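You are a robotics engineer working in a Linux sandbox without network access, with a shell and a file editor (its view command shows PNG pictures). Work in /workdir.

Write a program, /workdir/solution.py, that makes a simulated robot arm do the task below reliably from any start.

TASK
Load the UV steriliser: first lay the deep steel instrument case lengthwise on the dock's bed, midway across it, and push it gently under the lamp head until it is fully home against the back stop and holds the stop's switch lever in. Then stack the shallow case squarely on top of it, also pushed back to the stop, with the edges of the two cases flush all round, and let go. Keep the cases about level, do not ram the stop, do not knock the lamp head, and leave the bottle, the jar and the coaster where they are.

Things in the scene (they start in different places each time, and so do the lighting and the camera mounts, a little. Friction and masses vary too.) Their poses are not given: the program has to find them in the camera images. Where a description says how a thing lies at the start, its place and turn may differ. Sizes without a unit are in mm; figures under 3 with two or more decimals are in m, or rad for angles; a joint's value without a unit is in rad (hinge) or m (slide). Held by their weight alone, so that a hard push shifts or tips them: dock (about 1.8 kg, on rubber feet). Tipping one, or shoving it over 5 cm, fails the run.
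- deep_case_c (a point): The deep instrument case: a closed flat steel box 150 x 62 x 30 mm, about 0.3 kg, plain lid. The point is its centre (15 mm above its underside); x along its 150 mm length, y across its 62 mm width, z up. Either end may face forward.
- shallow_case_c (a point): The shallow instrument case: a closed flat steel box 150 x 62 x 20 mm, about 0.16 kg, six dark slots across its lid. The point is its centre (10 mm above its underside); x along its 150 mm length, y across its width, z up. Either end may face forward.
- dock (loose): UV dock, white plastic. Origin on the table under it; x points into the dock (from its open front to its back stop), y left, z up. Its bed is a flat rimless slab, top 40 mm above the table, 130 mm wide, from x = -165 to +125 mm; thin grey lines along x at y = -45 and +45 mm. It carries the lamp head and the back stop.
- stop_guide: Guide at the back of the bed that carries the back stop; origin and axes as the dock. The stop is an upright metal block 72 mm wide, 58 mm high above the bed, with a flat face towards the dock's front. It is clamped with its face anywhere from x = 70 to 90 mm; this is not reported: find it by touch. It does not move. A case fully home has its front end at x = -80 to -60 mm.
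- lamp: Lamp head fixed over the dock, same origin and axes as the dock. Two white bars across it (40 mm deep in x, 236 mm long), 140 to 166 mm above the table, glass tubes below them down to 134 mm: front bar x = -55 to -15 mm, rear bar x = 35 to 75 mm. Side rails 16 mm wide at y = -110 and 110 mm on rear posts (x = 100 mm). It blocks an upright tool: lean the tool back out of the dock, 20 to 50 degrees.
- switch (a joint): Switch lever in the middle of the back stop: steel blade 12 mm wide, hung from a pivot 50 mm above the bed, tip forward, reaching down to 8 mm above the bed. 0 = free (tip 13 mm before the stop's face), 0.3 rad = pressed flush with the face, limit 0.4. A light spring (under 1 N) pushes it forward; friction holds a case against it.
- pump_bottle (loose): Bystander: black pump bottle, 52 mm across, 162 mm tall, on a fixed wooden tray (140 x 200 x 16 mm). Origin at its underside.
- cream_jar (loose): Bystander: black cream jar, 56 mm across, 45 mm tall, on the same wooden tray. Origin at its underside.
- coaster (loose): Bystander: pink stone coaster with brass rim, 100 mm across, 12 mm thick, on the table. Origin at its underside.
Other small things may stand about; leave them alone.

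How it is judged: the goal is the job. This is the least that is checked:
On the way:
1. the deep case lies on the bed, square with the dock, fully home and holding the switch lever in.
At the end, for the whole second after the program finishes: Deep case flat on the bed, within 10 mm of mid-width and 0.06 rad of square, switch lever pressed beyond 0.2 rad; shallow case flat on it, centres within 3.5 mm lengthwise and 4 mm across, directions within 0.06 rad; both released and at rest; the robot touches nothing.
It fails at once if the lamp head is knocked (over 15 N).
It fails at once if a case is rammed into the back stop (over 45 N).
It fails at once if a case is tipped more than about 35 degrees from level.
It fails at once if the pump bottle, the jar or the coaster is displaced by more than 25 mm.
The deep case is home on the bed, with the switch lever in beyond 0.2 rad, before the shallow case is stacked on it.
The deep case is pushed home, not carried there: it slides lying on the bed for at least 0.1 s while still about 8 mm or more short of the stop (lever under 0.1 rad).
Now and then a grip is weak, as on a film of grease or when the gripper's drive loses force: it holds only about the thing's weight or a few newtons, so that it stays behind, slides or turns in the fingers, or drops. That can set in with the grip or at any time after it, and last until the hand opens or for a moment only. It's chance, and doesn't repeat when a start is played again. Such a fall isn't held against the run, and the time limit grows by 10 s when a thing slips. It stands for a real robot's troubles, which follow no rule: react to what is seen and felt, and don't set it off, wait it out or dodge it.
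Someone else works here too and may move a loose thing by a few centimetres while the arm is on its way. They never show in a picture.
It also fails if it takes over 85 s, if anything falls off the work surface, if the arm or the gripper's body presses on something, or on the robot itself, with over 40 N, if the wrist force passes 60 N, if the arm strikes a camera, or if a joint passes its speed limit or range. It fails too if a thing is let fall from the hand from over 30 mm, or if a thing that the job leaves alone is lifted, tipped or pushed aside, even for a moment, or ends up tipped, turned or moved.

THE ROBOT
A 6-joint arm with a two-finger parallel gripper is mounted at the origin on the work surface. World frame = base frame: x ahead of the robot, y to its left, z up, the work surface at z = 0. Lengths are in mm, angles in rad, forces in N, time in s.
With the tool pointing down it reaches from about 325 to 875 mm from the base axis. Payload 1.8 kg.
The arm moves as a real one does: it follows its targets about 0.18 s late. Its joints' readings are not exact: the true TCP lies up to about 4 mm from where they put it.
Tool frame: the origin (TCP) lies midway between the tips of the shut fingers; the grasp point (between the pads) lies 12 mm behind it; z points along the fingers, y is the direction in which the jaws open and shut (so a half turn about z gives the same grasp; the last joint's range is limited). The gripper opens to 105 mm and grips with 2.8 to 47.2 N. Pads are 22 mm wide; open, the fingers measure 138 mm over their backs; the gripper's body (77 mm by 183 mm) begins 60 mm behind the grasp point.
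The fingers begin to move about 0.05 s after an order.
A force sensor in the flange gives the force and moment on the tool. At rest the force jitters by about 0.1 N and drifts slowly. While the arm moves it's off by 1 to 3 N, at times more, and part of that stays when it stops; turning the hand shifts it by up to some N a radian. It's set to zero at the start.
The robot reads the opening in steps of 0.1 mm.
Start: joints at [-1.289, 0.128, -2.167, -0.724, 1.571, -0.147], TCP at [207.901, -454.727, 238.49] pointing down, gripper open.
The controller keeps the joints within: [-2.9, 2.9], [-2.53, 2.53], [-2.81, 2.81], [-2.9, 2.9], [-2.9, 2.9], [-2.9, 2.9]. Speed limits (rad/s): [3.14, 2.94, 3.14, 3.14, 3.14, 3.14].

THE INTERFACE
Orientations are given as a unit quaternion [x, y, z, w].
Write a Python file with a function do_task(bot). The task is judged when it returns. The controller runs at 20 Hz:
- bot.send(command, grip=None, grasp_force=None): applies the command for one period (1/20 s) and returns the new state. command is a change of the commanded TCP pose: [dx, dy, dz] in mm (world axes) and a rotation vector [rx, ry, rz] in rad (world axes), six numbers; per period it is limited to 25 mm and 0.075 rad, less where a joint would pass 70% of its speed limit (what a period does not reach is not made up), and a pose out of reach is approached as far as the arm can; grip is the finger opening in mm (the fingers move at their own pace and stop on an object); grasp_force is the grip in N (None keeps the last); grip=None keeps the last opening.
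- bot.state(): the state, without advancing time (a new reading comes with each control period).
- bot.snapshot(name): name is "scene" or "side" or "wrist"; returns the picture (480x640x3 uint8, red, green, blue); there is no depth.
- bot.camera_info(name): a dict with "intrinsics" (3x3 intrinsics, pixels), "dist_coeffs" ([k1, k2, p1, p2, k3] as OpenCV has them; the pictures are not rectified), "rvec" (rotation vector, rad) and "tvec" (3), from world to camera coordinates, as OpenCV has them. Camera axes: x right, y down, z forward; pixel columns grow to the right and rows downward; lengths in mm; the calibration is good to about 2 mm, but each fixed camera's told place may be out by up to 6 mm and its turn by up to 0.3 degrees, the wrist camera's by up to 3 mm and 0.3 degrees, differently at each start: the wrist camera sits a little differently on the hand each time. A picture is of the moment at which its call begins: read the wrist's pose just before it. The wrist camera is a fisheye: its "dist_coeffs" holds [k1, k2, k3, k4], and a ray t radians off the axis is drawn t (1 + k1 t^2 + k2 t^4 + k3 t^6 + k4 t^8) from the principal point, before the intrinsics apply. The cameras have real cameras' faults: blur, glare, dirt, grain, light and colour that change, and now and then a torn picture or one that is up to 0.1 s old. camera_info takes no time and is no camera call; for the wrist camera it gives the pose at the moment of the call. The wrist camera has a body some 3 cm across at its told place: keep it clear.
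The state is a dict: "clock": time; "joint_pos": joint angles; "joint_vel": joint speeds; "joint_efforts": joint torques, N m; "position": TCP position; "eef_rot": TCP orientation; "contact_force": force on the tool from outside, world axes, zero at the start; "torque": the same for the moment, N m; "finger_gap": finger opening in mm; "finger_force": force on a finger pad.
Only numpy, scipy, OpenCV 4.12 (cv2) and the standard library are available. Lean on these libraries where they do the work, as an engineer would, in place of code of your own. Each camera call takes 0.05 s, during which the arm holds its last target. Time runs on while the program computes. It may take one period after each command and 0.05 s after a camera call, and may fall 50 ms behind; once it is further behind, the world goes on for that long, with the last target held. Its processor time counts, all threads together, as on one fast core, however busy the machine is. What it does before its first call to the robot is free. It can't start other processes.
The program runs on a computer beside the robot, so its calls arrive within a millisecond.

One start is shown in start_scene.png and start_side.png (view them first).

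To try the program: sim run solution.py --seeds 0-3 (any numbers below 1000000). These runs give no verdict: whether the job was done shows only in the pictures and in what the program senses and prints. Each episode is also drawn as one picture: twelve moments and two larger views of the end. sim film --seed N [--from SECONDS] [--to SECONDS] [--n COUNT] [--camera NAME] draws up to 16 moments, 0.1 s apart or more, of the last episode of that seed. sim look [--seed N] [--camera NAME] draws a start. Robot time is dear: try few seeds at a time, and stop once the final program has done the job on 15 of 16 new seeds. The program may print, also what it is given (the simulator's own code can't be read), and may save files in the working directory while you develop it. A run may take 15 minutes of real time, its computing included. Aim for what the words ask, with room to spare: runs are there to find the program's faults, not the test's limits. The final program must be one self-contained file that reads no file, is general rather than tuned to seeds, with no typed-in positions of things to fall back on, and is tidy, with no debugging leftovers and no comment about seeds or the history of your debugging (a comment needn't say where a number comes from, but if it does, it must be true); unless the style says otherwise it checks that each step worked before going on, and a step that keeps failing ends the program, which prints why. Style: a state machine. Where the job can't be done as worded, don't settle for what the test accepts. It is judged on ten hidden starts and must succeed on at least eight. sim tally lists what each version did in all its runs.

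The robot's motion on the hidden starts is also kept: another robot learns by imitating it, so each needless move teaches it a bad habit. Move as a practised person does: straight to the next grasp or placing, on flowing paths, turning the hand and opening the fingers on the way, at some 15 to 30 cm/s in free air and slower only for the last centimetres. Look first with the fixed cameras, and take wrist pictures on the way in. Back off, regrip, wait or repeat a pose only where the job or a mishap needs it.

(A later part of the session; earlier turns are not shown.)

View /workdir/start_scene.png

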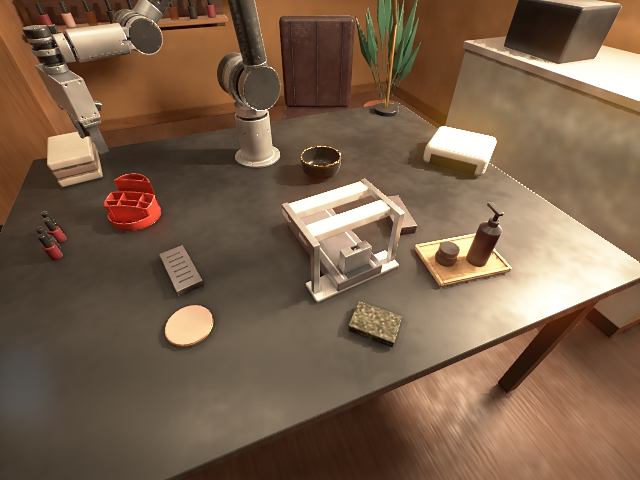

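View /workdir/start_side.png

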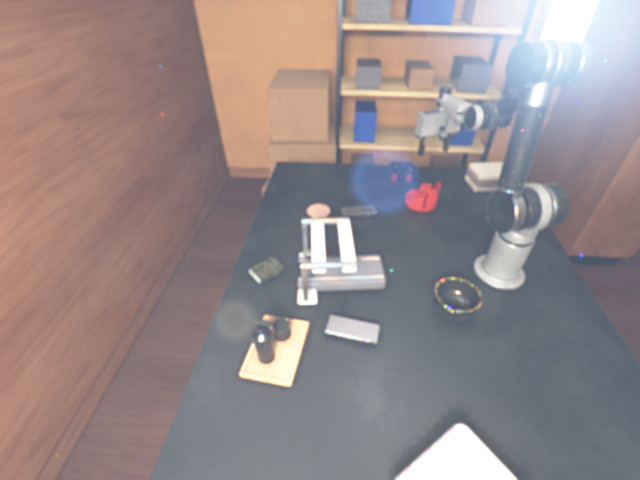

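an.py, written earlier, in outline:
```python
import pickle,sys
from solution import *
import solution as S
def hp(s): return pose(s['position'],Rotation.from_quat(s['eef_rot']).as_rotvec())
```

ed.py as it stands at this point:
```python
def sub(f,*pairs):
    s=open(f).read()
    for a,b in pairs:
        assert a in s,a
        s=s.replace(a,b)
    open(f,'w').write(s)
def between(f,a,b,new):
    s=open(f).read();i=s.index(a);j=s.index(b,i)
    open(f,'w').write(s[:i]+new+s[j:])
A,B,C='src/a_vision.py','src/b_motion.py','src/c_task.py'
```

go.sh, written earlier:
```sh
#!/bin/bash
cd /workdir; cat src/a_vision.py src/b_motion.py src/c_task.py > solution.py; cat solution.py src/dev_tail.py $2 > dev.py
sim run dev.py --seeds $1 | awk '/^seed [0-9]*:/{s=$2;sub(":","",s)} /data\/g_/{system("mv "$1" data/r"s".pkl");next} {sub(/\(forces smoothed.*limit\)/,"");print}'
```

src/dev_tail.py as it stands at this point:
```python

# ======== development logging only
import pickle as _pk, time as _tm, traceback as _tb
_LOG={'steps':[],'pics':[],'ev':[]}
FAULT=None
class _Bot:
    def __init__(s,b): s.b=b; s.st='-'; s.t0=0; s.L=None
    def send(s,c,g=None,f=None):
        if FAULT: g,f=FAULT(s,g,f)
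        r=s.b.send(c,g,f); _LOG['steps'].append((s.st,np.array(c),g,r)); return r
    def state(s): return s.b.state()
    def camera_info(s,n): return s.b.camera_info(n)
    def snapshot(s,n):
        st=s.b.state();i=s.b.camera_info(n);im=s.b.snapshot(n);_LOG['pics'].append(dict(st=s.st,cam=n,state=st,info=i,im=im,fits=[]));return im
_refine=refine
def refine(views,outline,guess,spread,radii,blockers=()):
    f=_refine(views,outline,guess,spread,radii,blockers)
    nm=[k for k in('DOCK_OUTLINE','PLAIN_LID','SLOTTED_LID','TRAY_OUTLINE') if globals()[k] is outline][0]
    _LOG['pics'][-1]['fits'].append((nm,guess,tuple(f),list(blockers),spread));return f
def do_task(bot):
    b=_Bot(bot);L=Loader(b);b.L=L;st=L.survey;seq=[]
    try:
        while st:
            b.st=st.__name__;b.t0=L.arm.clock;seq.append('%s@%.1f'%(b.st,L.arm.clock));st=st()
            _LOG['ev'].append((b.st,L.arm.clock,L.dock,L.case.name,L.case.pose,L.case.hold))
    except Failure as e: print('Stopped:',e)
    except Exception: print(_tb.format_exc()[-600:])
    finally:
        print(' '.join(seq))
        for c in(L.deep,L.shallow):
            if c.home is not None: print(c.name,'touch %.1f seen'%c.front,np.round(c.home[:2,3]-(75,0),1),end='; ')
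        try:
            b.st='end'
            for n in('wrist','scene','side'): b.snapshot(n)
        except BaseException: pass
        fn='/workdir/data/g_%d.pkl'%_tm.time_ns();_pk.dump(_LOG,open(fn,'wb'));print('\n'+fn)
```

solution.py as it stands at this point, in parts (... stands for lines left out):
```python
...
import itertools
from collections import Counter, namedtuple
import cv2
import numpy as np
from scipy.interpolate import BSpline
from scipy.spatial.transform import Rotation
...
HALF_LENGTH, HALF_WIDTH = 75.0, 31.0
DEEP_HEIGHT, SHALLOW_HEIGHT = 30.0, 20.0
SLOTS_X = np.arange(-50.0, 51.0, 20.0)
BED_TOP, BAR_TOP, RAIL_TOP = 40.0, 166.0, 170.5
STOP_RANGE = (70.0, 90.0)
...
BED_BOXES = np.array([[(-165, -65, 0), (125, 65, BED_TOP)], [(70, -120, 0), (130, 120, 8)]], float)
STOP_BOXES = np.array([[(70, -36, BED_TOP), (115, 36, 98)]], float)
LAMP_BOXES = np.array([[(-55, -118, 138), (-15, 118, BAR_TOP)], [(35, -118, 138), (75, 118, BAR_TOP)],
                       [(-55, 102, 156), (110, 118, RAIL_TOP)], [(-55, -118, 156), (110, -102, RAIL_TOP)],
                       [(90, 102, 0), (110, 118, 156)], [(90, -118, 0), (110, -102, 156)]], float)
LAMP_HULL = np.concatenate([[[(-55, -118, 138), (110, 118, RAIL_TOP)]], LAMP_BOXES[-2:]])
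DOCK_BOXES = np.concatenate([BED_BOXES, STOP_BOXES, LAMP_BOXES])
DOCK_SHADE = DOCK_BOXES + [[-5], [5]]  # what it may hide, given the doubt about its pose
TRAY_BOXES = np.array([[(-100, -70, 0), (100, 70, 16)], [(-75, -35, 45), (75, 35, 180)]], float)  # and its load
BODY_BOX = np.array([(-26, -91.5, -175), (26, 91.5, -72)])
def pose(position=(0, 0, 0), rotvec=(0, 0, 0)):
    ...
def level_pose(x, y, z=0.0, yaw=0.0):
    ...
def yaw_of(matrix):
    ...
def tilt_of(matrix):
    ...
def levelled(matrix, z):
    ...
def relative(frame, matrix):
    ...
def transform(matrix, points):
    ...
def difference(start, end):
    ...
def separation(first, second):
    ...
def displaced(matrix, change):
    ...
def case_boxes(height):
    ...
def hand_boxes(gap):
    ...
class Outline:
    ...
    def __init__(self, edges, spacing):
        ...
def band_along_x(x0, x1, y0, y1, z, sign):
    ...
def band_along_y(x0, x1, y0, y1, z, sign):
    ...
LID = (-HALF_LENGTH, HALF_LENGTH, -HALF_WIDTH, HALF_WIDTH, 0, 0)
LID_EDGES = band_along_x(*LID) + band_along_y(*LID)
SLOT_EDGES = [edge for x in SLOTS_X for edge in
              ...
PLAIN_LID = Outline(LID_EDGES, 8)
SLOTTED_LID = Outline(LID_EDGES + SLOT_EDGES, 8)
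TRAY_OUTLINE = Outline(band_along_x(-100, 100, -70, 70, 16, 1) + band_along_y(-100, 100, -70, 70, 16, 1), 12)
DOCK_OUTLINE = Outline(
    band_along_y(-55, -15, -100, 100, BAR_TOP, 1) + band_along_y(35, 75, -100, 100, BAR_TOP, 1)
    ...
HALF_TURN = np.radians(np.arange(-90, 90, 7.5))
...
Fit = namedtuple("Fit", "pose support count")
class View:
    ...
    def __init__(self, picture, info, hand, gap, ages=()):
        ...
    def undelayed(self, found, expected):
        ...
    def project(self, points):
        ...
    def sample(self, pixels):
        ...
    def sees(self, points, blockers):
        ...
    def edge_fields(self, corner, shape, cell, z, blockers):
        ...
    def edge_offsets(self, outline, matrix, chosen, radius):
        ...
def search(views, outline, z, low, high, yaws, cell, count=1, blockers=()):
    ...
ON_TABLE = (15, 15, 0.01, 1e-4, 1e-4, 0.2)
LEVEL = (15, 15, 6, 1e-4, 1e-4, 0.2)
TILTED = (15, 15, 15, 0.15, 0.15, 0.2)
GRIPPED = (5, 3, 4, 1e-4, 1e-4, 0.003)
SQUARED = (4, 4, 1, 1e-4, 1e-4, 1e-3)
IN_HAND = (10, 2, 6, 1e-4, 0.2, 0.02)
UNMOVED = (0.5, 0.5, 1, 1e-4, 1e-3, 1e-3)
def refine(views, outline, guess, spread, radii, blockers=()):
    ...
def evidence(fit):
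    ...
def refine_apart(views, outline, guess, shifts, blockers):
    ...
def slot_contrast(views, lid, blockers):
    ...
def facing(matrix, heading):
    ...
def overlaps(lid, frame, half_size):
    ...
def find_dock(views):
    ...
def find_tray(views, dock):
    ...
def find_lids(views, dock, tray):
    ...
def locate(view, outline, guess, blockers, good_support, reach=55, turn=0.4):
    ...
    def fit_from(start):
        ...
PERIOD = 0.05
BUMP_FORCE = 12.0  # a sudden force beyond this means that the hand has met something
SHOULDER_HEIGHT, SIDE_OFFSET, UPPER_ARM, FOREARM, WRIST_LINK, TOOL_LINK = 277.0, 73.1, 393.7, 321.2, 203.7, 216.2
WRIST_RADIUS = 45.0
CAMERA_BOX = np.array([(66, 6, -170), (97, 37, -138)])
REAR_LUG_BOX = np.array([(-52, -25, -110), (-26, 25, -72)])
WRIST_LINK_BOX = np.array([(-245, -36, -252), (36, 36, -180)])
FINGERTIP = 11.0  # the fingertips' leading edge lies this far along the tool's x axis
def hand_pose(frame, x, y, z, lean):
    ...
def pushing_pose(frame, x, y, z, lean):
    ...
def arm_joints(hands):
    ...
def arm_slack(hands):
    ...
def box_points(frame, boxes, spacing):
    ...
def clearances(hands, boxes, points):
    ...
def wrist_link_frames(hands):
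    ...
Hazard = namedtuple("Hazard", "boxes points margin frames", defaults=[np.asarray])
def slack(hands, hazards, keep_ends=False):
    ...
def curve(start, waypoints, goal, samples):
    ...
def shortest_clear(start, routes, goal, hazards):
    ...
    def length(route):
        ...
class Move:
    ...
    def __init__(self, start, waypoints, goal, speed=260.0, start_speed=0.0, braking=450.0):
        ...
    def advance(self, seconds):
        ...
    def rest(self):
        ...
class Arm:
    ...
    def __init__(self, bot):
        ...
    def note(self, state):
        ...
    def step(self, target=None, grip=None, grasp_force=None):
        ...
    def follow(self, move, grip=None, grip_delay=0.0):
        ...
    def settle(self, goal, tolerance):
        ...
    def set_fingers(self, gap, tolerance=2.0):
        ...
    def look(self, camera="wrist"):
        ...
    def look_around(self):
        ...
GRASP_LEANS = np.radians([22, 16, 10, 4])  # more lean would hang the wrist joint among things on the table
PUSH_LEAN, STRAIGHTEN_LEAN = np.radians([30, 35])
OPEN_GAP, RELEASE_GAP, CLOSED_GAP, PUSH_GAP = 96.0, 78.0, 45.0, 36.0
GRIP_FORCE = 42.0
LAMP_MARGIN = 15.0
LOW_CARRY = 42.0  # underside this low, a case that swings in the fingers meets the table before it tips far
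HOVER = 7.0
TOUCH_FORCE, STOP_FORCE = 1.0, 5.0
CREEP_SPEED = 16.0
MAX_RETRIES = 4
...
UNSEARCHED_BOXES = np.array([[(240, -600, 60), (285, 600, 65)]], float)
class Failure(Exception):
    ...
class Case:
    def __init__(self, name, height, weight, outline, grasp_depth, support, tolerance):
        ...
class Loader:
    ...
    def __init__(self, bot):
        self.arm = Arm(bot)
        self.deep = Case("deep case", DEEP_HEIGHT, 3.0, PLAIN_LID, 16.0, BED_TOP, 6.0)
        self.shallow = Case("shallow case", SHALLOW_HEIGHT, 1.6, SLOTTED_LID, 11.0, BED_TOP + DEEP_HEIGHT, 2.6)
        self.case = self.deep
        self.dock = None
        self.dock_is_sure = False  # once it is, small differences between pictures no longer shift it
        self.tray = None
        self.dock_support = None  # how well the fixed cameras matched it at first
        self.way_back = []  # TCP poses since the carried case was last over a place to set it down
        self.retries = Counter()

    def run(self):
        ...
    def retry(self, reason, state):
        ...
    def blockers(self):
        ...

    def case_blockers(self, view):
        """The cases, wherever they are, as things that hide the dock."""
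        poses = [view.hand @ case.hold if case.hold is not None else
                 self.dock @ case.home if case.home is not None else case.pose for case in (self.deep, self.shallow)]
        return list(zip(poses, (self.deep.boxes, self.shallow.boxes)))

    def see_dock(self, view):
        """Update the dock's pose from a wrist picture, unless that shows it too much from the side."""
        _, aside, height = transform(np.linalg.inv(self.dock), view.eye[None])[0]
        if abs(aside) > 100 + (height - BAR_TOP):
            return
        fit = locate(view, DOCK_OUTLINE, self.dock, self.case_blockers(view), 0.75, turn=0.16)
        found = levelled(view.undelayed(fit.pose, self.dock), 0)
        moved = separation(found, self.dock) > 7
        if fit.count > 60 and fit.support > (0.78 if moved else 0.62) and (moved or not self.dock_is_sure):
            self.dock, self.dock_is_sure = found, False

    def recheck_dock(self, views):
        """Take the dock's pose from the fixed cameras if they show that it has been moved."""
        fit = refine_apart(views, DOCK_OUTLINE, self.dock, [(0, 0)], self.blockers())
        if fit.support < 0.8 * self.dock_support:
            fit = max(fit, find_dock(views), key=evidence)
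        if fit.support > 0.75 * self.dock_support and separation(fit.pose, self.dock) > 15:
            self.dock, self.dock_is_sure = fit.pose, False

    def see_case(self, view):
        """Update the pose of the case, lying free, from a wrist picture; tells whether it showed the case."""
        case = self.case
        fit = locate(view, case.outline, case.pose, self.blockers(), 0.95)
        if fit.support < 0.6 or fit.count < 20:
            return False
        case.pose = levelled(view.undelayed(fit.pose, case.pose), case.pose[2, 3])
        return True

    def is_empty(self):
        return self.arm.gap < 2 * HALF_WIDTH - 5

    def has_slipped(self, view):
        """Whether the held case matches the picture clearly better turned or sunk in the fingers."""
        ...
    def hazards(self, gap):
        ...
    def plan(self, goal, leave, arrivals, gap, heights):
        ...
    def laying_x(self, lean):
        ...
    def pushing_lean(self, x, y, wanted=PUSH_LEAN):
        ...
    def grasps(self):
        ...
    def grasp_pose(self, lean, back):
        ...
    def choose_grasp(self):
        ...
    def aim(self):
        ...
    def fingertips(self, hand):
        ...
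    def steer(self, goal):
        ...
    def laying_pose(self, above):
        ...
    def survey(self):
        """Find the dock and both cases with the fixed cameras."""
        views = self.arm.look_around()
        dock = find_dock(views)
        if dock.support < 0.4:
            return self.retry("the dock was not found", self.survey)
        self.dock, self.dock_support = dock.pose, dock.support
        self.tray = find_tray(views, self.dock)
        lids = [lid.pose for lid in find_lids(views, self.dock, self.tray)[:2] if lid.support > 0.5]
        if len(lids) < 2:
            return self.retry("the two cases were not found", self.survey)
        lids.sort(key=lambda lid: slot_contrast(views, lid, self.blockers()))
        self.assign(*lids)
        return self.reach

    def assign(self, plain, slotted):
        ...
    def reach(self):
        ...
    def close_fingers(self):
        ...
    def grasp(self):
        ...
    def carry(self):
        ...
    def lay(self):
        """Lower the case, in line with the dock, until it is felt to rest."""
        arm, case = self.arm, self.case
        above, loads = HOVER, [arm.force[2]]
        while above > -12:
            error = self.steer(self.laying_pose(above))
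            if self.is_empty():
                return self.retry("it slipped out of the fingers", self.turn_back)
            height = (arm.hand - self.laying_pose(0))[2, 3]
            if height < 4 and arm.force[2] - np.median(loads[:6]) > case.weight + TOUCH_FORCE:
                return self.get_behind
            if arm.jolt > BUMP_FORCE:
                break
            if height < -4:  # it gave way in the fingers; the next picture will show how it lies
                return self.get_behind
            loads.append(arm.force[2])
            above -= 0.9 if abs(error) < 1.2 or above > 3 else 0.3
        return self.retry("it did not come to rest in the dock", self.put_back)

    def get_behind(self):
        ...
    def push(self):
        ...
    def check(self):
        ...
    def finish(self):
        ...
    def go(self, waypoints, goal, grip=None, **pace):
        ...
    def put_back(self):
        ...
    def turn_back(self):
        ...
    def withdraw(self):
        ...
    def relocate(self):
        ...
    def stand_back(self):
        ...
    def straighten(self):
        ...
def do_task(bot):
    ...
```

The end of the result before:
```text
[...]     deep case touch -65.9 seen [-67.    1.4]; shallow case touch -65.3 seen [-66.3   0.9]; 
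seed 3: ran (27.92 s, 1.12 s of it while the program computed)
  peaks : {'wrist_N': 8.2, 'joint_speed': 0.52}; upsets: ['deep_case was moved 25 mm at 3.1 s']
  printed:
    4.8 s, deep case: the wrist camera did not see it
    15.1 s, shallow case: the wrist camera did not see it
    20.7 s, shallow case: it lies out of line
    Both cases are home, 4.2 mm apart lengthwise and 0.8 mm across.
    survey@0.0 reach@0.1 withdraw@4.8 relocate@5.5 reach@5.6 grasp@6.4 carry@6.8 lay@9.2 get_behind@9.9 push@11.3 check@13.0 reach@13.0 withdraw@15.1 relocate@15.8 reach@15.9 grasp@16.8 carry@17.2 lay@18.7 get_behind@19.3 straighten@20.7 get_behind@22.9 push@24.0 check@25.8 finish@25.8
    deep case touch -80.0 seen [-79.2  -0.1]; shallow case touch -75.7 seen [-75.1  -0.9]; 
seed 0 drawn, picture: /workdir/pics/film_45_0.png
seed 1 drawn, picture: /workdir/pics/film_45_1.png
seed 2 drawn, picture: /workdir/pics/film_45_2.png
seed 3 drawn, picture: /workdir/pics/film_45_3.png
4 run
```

```bash
cd /workdir; python3 an.py p 0 6 30 | grep DOCK| cut -c1-140;echo; python3 an.py p 3 6 30 | grep DOCK| cut -c1-140; python3 - <<'E'
import subprocess,cv2,numpy as np
from an import *
for s in(0,3):
  print([(e[0][:5],round(e[1],1),*np.round(e[2][:2,3],1).tolist()) for e in load(s)['ev'] if e[0] in('survey','carry','get_behind','reach')])
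o=[]
for s,a,b in((0,8,14.35),(0,19,24),(3,17.9,21)):
    subprocess.run(['python3','an.py','p',str(s),str(a),str(b)],capture_output=True);o.append(cv2.imread('pics/an.png')[:400])
cv2.imwrite('pics/an.png',np.vstack(o))
E
```

View /workdir/pics/an.png

```text
6.49 grasp  | DOCK_ [605.4 -57.4   0.0] yaw-11.3 tilt0 s0.96 n185
8.04 carry  | DOCK_ [613.0 -64.4   0.9] yaw-11.6 tilt0 s0.50 n153 | PLAIN [535.3  61.8  78.5] yaw-10.3 tilt0 s1.00 n9
11.00 get_behind  | DOCK_ [612.4 -60.1   1.1] yaw-10.9 tilt0 s0.68 n173 | PLAIN [538.3 -42.7  71.2] yaw-11.7 tilt0 s0.83 n54
15.04 reach  | DOCK_ [611.2 -62.1   2.8] yaw-10.9 tilt0 s0.50 n175 | SLOTT [ 460.6 -240.5   20.4] yaw0.2 tilt0 s0.81 n53
15.49 reach  | DOCK_ [611.4 -61.3   2.8] yaw-10.9 tilt0 s0.35 n185 | SLOTT [ 457.3 -235.1   35.5] yaw-0.4 tilt0 s0.62 n53
18.38 grasp  | DOCK_ [606.1 -57.4   0.0] yaw-11.3 tilt0 s0.96 n185
19.57 carry  | DOCK_ [612.1 -60.8   3.3] yaw-11.2 tilt0 s0.40 n167 | SLOTT [ 505.0 -166.2   93.1] yaw-8.0 tilt0 s0.95 n64
22.03 get_behind  | DOCK_ [613.2 -60.4   1.5] yaw-10.9 tilt0 s0.70 n178 | SLOTT [569.8 -48.1  91.4] yaw-10.8 tilt0 s0.94 n64

6.54 grasp  | DOCK_ [603.0 -41.6  -0.0] yaw1.9 tilt0 s0.96 n181
8.14 carry  | DOCK_ [600.4 -42.0   2.8] yaw1.7 tilt0 s0.68 n198 | PLAIN [475.8 145.7  77.2] yaw4.5 tilt0 s1.00 n27
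8.60 carry  | DOCK_ [600.8 -42.2   2.4] yaw1.9 tilt0 s0.75 n148 | PLAIN [501.0  54.7  81.7] yaw2.7 tilt0 s0.82 n11
11.25 get_behind  | DOCK_ [598.3 -43.9   1.8] yaw2.0 tilt0 s0.75 n160 | PLAIN [533.7 -38.7  71.4] yaw1.9 tilt0 s0.94 n54
13.68 reach  | DOCK_ [600.2 -43.4   2.5] yaw2.0 tilt0 s0.78 n169 | SLOTT [ 527.3 -244.5   26.7] yaw-6.1 tilt0 s0.81 n88
14.12 reach  | DOCK_ [599.9 -43.9   3.0] yaw2.0 tilt0 s0.77 n150 | SLOTT [ 528.1 -245.5   23.2] yaw-5.6 tilt0 s0.74 n68
16.86 grasp  | DOCK_ [603.9 -41.7  -0.0] yaw1.9 tilt0 s0.91 n181
18.06 carry  | DOCK_ [603.6 -38.3   1.1] yaw2.1 tilt0 s0.60 n135 | SLOTT [ 532.2 -161.2   94.2] yaw-0.4 tilt0 s0.98 n47
20.62 get_behind  | DOCK_ [599.9 -43.8   1.7] yaw2.0 tilt0 s0.85 n176 | SLOTT [535.1 -36.1  92.5] yaw2.4 tilt0 s0.91 n88
23.92 get_behind  | DOCK_ [600.1 -43.8   1.5] yaw2.0 tilt0 s0.85 n178 | SLOTT [535.7 -45.9  92.9] yaw2.2 tilt0 s0.96 n89
[('surve', 0.1, 605.8, -57.1), ('reach', 4.8, 605.8, -57.1), ('reach', 6.4, 605.8, -57.1), ('carry', 8.7, 605.8, -57.1), ('get_b', 11.1, 605.8, -57.1), ('reach', 16.4, 605.8, -57.1), ('reach', 18.3, 605.8, -57.1), ('carry', 20.3, 605.8, -57.1), ('get_b', 22.1, 605.8, -57.1)]
[('surve', 0.1, 601.2, -40.3), ('reach', 4.8, 602.8, -35.1), ('reach', 6.4, 602.8, -35.1), ('carry', 9.2, 602.8, -35.1), ('get_b', 11.3, 602.8, -35.1), ('reach', 15.1, 602.8, -35.1), ('reach', 16.8, 602.8, -35.1), ('carry', 18.7, 602.8, -35.1), ('get_b', 20.7, 599.9, -43.8), ('get_b', 24.0, 599.9, -43.8)]
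```

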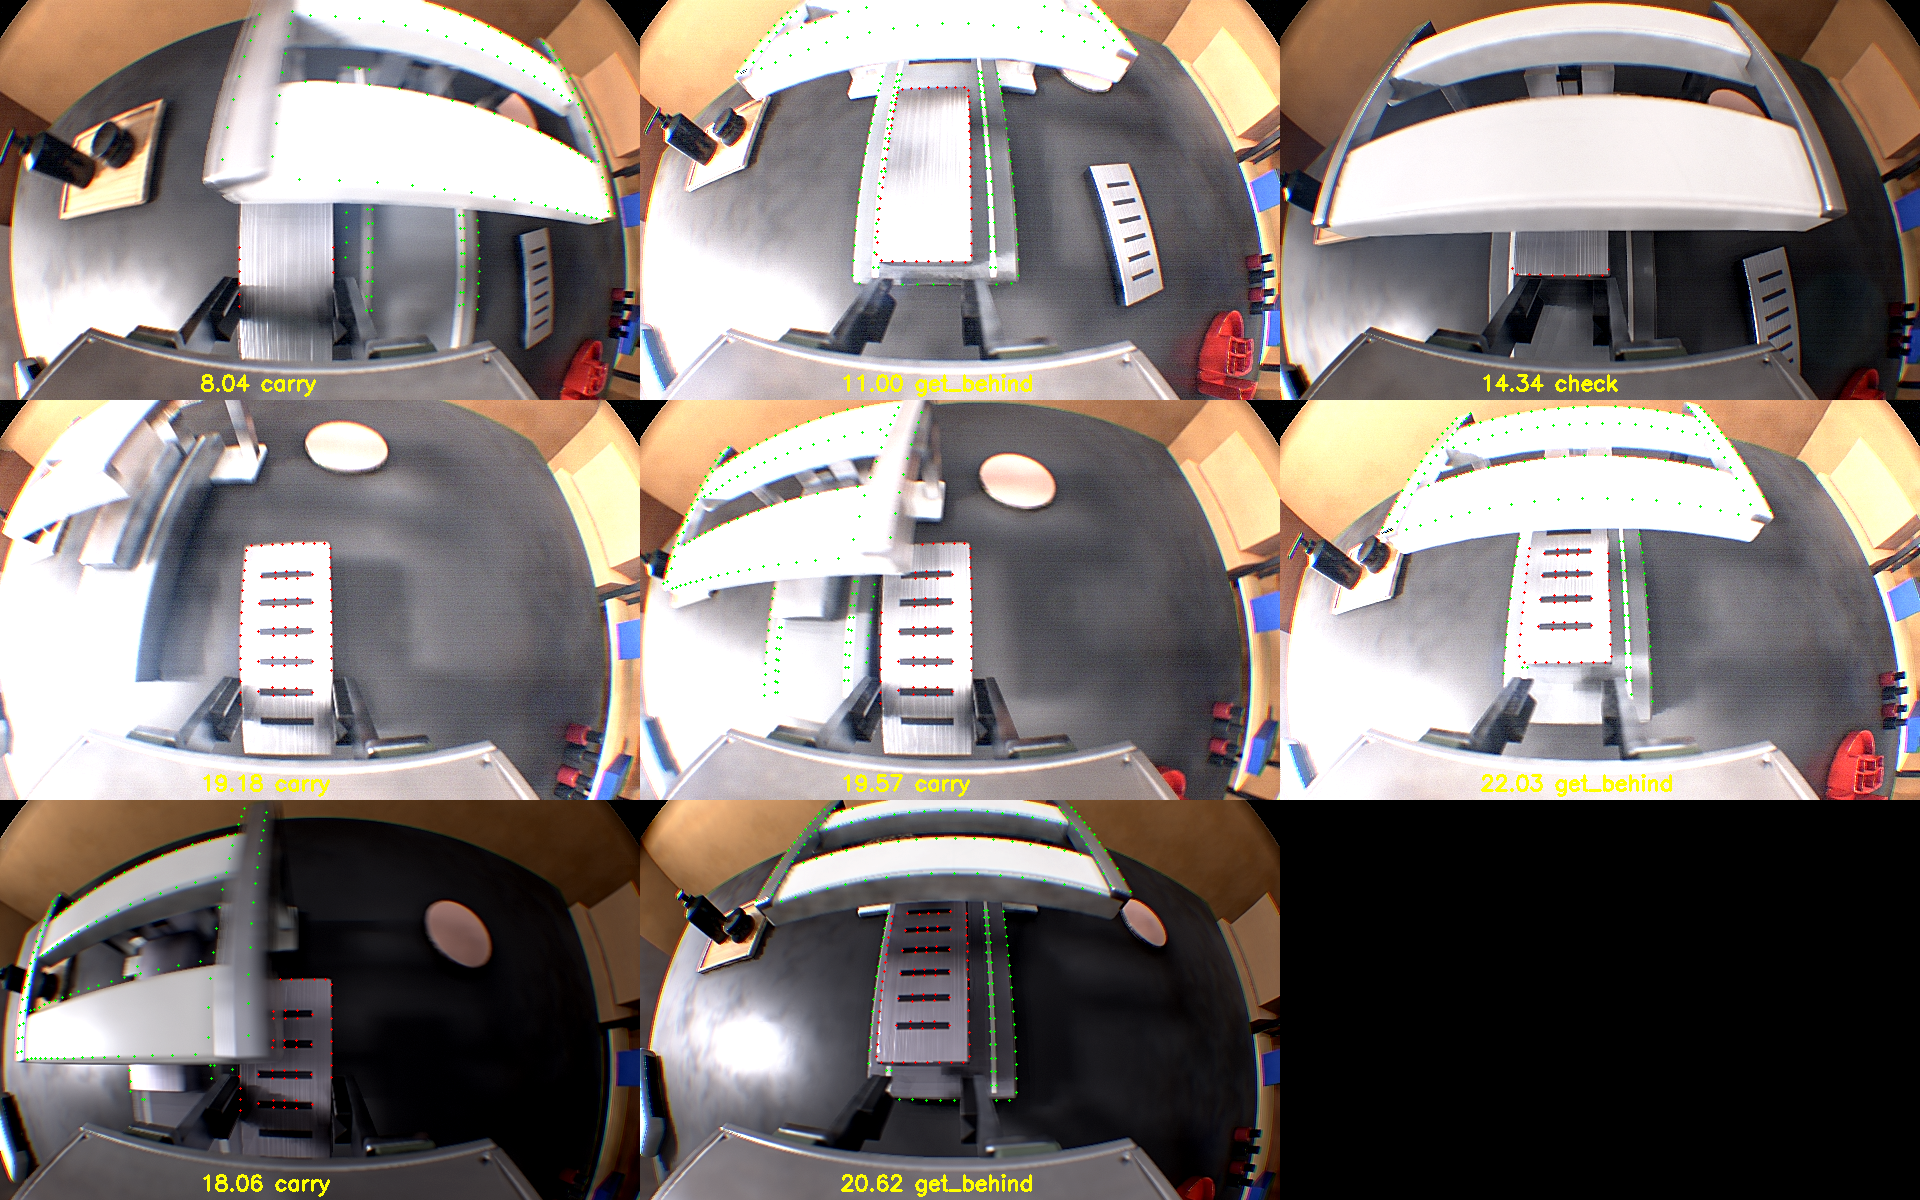

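```bash
cd /workdir; python3 - <<'E'
from ed import *
between(C,"    def see_dock(self","    def see_case(",'''    def see_dock(self, view):
        """Update the dock's pose from a wrist picture, unless that shows it too much from the side."""
        _, aside, height = transform(np.linalg.inv(self.dock), view.eye[None])[0]
        if abs(aside) > 100 + (height - BAR_TOP):
            return
        frontal = abs(aside) < 50
        fit = locate(view, DOCK_OUTLINE, self.dock, self.case_blockers(view), 0.7 if frontal else 0.45, turn=0.16)
        found = levelled(view.undelayed(fit.pose, self.dock), 0)
        surprising = separation(found, self.dock) > 13
        if fit.count < 60 or fit.support < (0.5 if frontal else 0.62) + 0.15 * surprising:
            return
        if self.dock_is_sure and surprising:
            self.recheck_dock(self.arm.look_around())
        if not self.dock_is_sure:
            share = 1.0 if frontal or surprising else 0.5
            self.dock = displaced(self.dock, share * difference(self.dock, found))

    def recheck_dock(self, views):
        """Follow the dock if the fixed cameras see it elsewhere than they did before."""
        before = self.surveyed_dock
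        fit = refine_apart(views, DOCK_OUTLINE, before.pose, [(0, 0)], [(before.pose, DOCK_BOXES)])
        if fit.support < 0.85 * before.support:
            fit = max(fit, find_dock(views), key=evidence)
        if fit.support > 0.8 * before.support and separation(fit.pose, before.pose) > 10:
            self.dock = fit.pose @ relative(before.pose, self.dock)
            self.surveyed_dock, self.dock_is_sure = fit, False

''')
sub(C,("        self.dock_support = None  # how well the fixed cameras matched it at first\n",""),
("        self.dock_is_sure = False  # once it is, small differences between pictures no longer shift it\n","        self.dock_is_sure = False  # then its frame is kept, so that both cases are placed by the same one\n        self.surveyed_dock = None  # as the fixed cameras saw it\n"),
("self.dock, self.dock_support = dock.pose, dock.support","self.dock, self.surveyed_dock = dock.pose, dock"),
("case.pose), case.pose[2, 3])\n        return True","case.pose), case.pose[2, 3])\n        case.seen_at = self.arm.clock\n        return True"),
('''            loads.append(arm.force[2])
''','''            loads.append(arm.force[2])
            if len(loads) == 3 and not self.dock_is_sure:
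                self.see_dock(arm.look())
'''))
sub('src/dev_tail.py',("            b.st='end'\n","""            b.st='end'
            if L.shallow.home is not None:
                x=L.shallow.front-105;L.go([],pushing_pose(L.dock,x,21,85,L.pushing_lean(x,21)));L.arm.step();L.arm.step()
                _LOG['stack']=L.dock@L.shallow.home
"""),("for n in('wrist','scene','side')","for n in('wrist',)"),
("    except Failure as e","            if b.st in('get_behind','push','check'): seq[-1]+='(y%.1f)'%relative(L.dock,c_.pose)[1,3]\n    except Failure as e"),("b.t0=L.arm.clock;","b.t0=L.arm.clock;c_=L.case;"))
E
cat > ends.py <<'E'
from an import *
out=[]
for s in sys.argv[1:]:
    L=load(s);p=L['pics'][-1]
    if 'stack' in L:
        v=View(p['im'],p['info'],hp(p['state']),36);Y,Z=np.meshgrid(np.arange(48,-48,-.2),np.arange(15,-60,-.2))
        im=cv2.remap(p['im'][:,:,::-1].copy(),v.project(transform(L['stack'],np.dstack([0*Y-75,Y,Z]))),None,cv2.INTER_CUBIC).astype(float)
        im=(255*np.clip(im/np.percentile(im,98),0,1)**.65).astype(np.uint8)
    else: im=cv2.resize(p['im'][:,:,::-1],(480,375))
    cv2.putText(im,s,(220,30),0,.9,(0,0,255),2);cv2.line(im,(230,360),(250,360),(0,0,255),2);out.append(im)
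while len(out)%4: out.append(0*out[0])
cv2.imwrite('pics/ends.png',np.vstack([np.hstack(out[i:i+4]) for i in range(0,len(out),4)]))
E
./go.sh 3-6; python3 ends.py 3 4 5 6
```

View /workdir/pics/ends.png

```text
seed 3: ran (21.87 s, 0.47 s of it while the program computed)
  peaks : {'wrist_N': 8.07, 'joint_speed': 0.54}; upsets: ['deep_case was moved 25 mm at 3.2 s']
  printed:
    Both cases are home, 1.1 mm apart lengthwise and 0.2 mm across.
    survey@0.0 reach@0.1 grasp@4.9 carry@5.3 lay@7.5 get_behind@8.2(y-0.1) push@9.5(y-0.2) check@11.3(y-0.2) reach@11.4 grasp@13.3 carry@13.7 lay@15.2 get_behind@15.8(y1.2) push@17.1(y-0.5) check@18.7(y-0.0) finish@18.8
    deep case touch -76.8 seen [-76.1  -0.2]; shallow case touch -75.7 seen [-75.  -0.]; 
seed 4: ran (23.19 s, 0.44 s of it while the program computed)
  peaks : {'wrist_N': 9.87, 'joint_speed': 0.51}
  printed:
    Both cases are home, 0.7 mm apart lengthwise and 0.9 mm across.
    survey@0.0 reach@0.1 grasp@4.9 carry@5.3 lay@7.5 get_behind@8.5(y0.4) push@9.8(y-0.3) check@12.2(y-0.3) reach@12.2 grasp@14.3 carry@14.7 lay@16.5 get_behind@17.1(y0.8) push@18.3(y-0.5) check@19.9(y-1.3) finish@20.0
    deep case touch -67.7 seen [-67.7  -0.3]; shallow case touch -67.1 seen [-65.2  -1.3]; 
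seed 5: ran (22.91 s, 0.46 s of it while the program computed)
  peaks : {'wrist_N': 7.47, 'joint_speed': 0.51}
  printed:
    12.3 s, shallow case: things are not where they were, so the path is planned anew
    Both cases are home, 1.1 mm apart lengthwise and 1.2 mm across.
    survey@0.0 reach@0.1 grasp@4.6 carry@5.0 lay@6.9 get_behind@7.6(y0.0) push@8.9(y-0.2) check@10.4(y-0.2) reach@10.5 reach@12.3 grasp@13.5 carry@13.9 lay@16.0 get_behind@16.7(y0.7) push@18.0(y-0.7) check@19.7(y-1.4) finish@19.7
    deep case touch -82.3 seen [-81.7  -0.2]; shallow case touch -81.2 seen [-77.7  -1.4]; 
seed 6: ran (22.28 s, 0.43 s of it while the program computed)
  peaks : {'wrist_N': 8.33, 'joint_speed': 0.54}
  printed:
    Both cases are home, 0.8 mm apart lengthwise and 0.8 mm across.
    survey@0.0 reach@0.1 grasp@3.4 carry@3.8 lay@5.5 get_behind@6.3(y-0.3) push@7.7(y-0.0) check@10.6(y-0.1) reach@10.6 grasp@13.0 carry@13.4 lay@15.4 get_behind@16.4(y0.6) push@17.6(y-0.9) check@19.2(y-0.9) finish@19.2
    deep case touch -58.9 seen [-59.3  -0.1]; shallow case touch -58.1 seen [-58.1  -0.9]; 
seed 3 drawn, picture: /workdir/pics/film_49_3.png
seed 4 drawn, picture: /workdir/pics/film_49_4.png
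seed 5 drawn, picture: /workdir/pics/film_49_5.png
seed 6 drawn, picture: /workdir/pics/film_49_6.png
4 run
```

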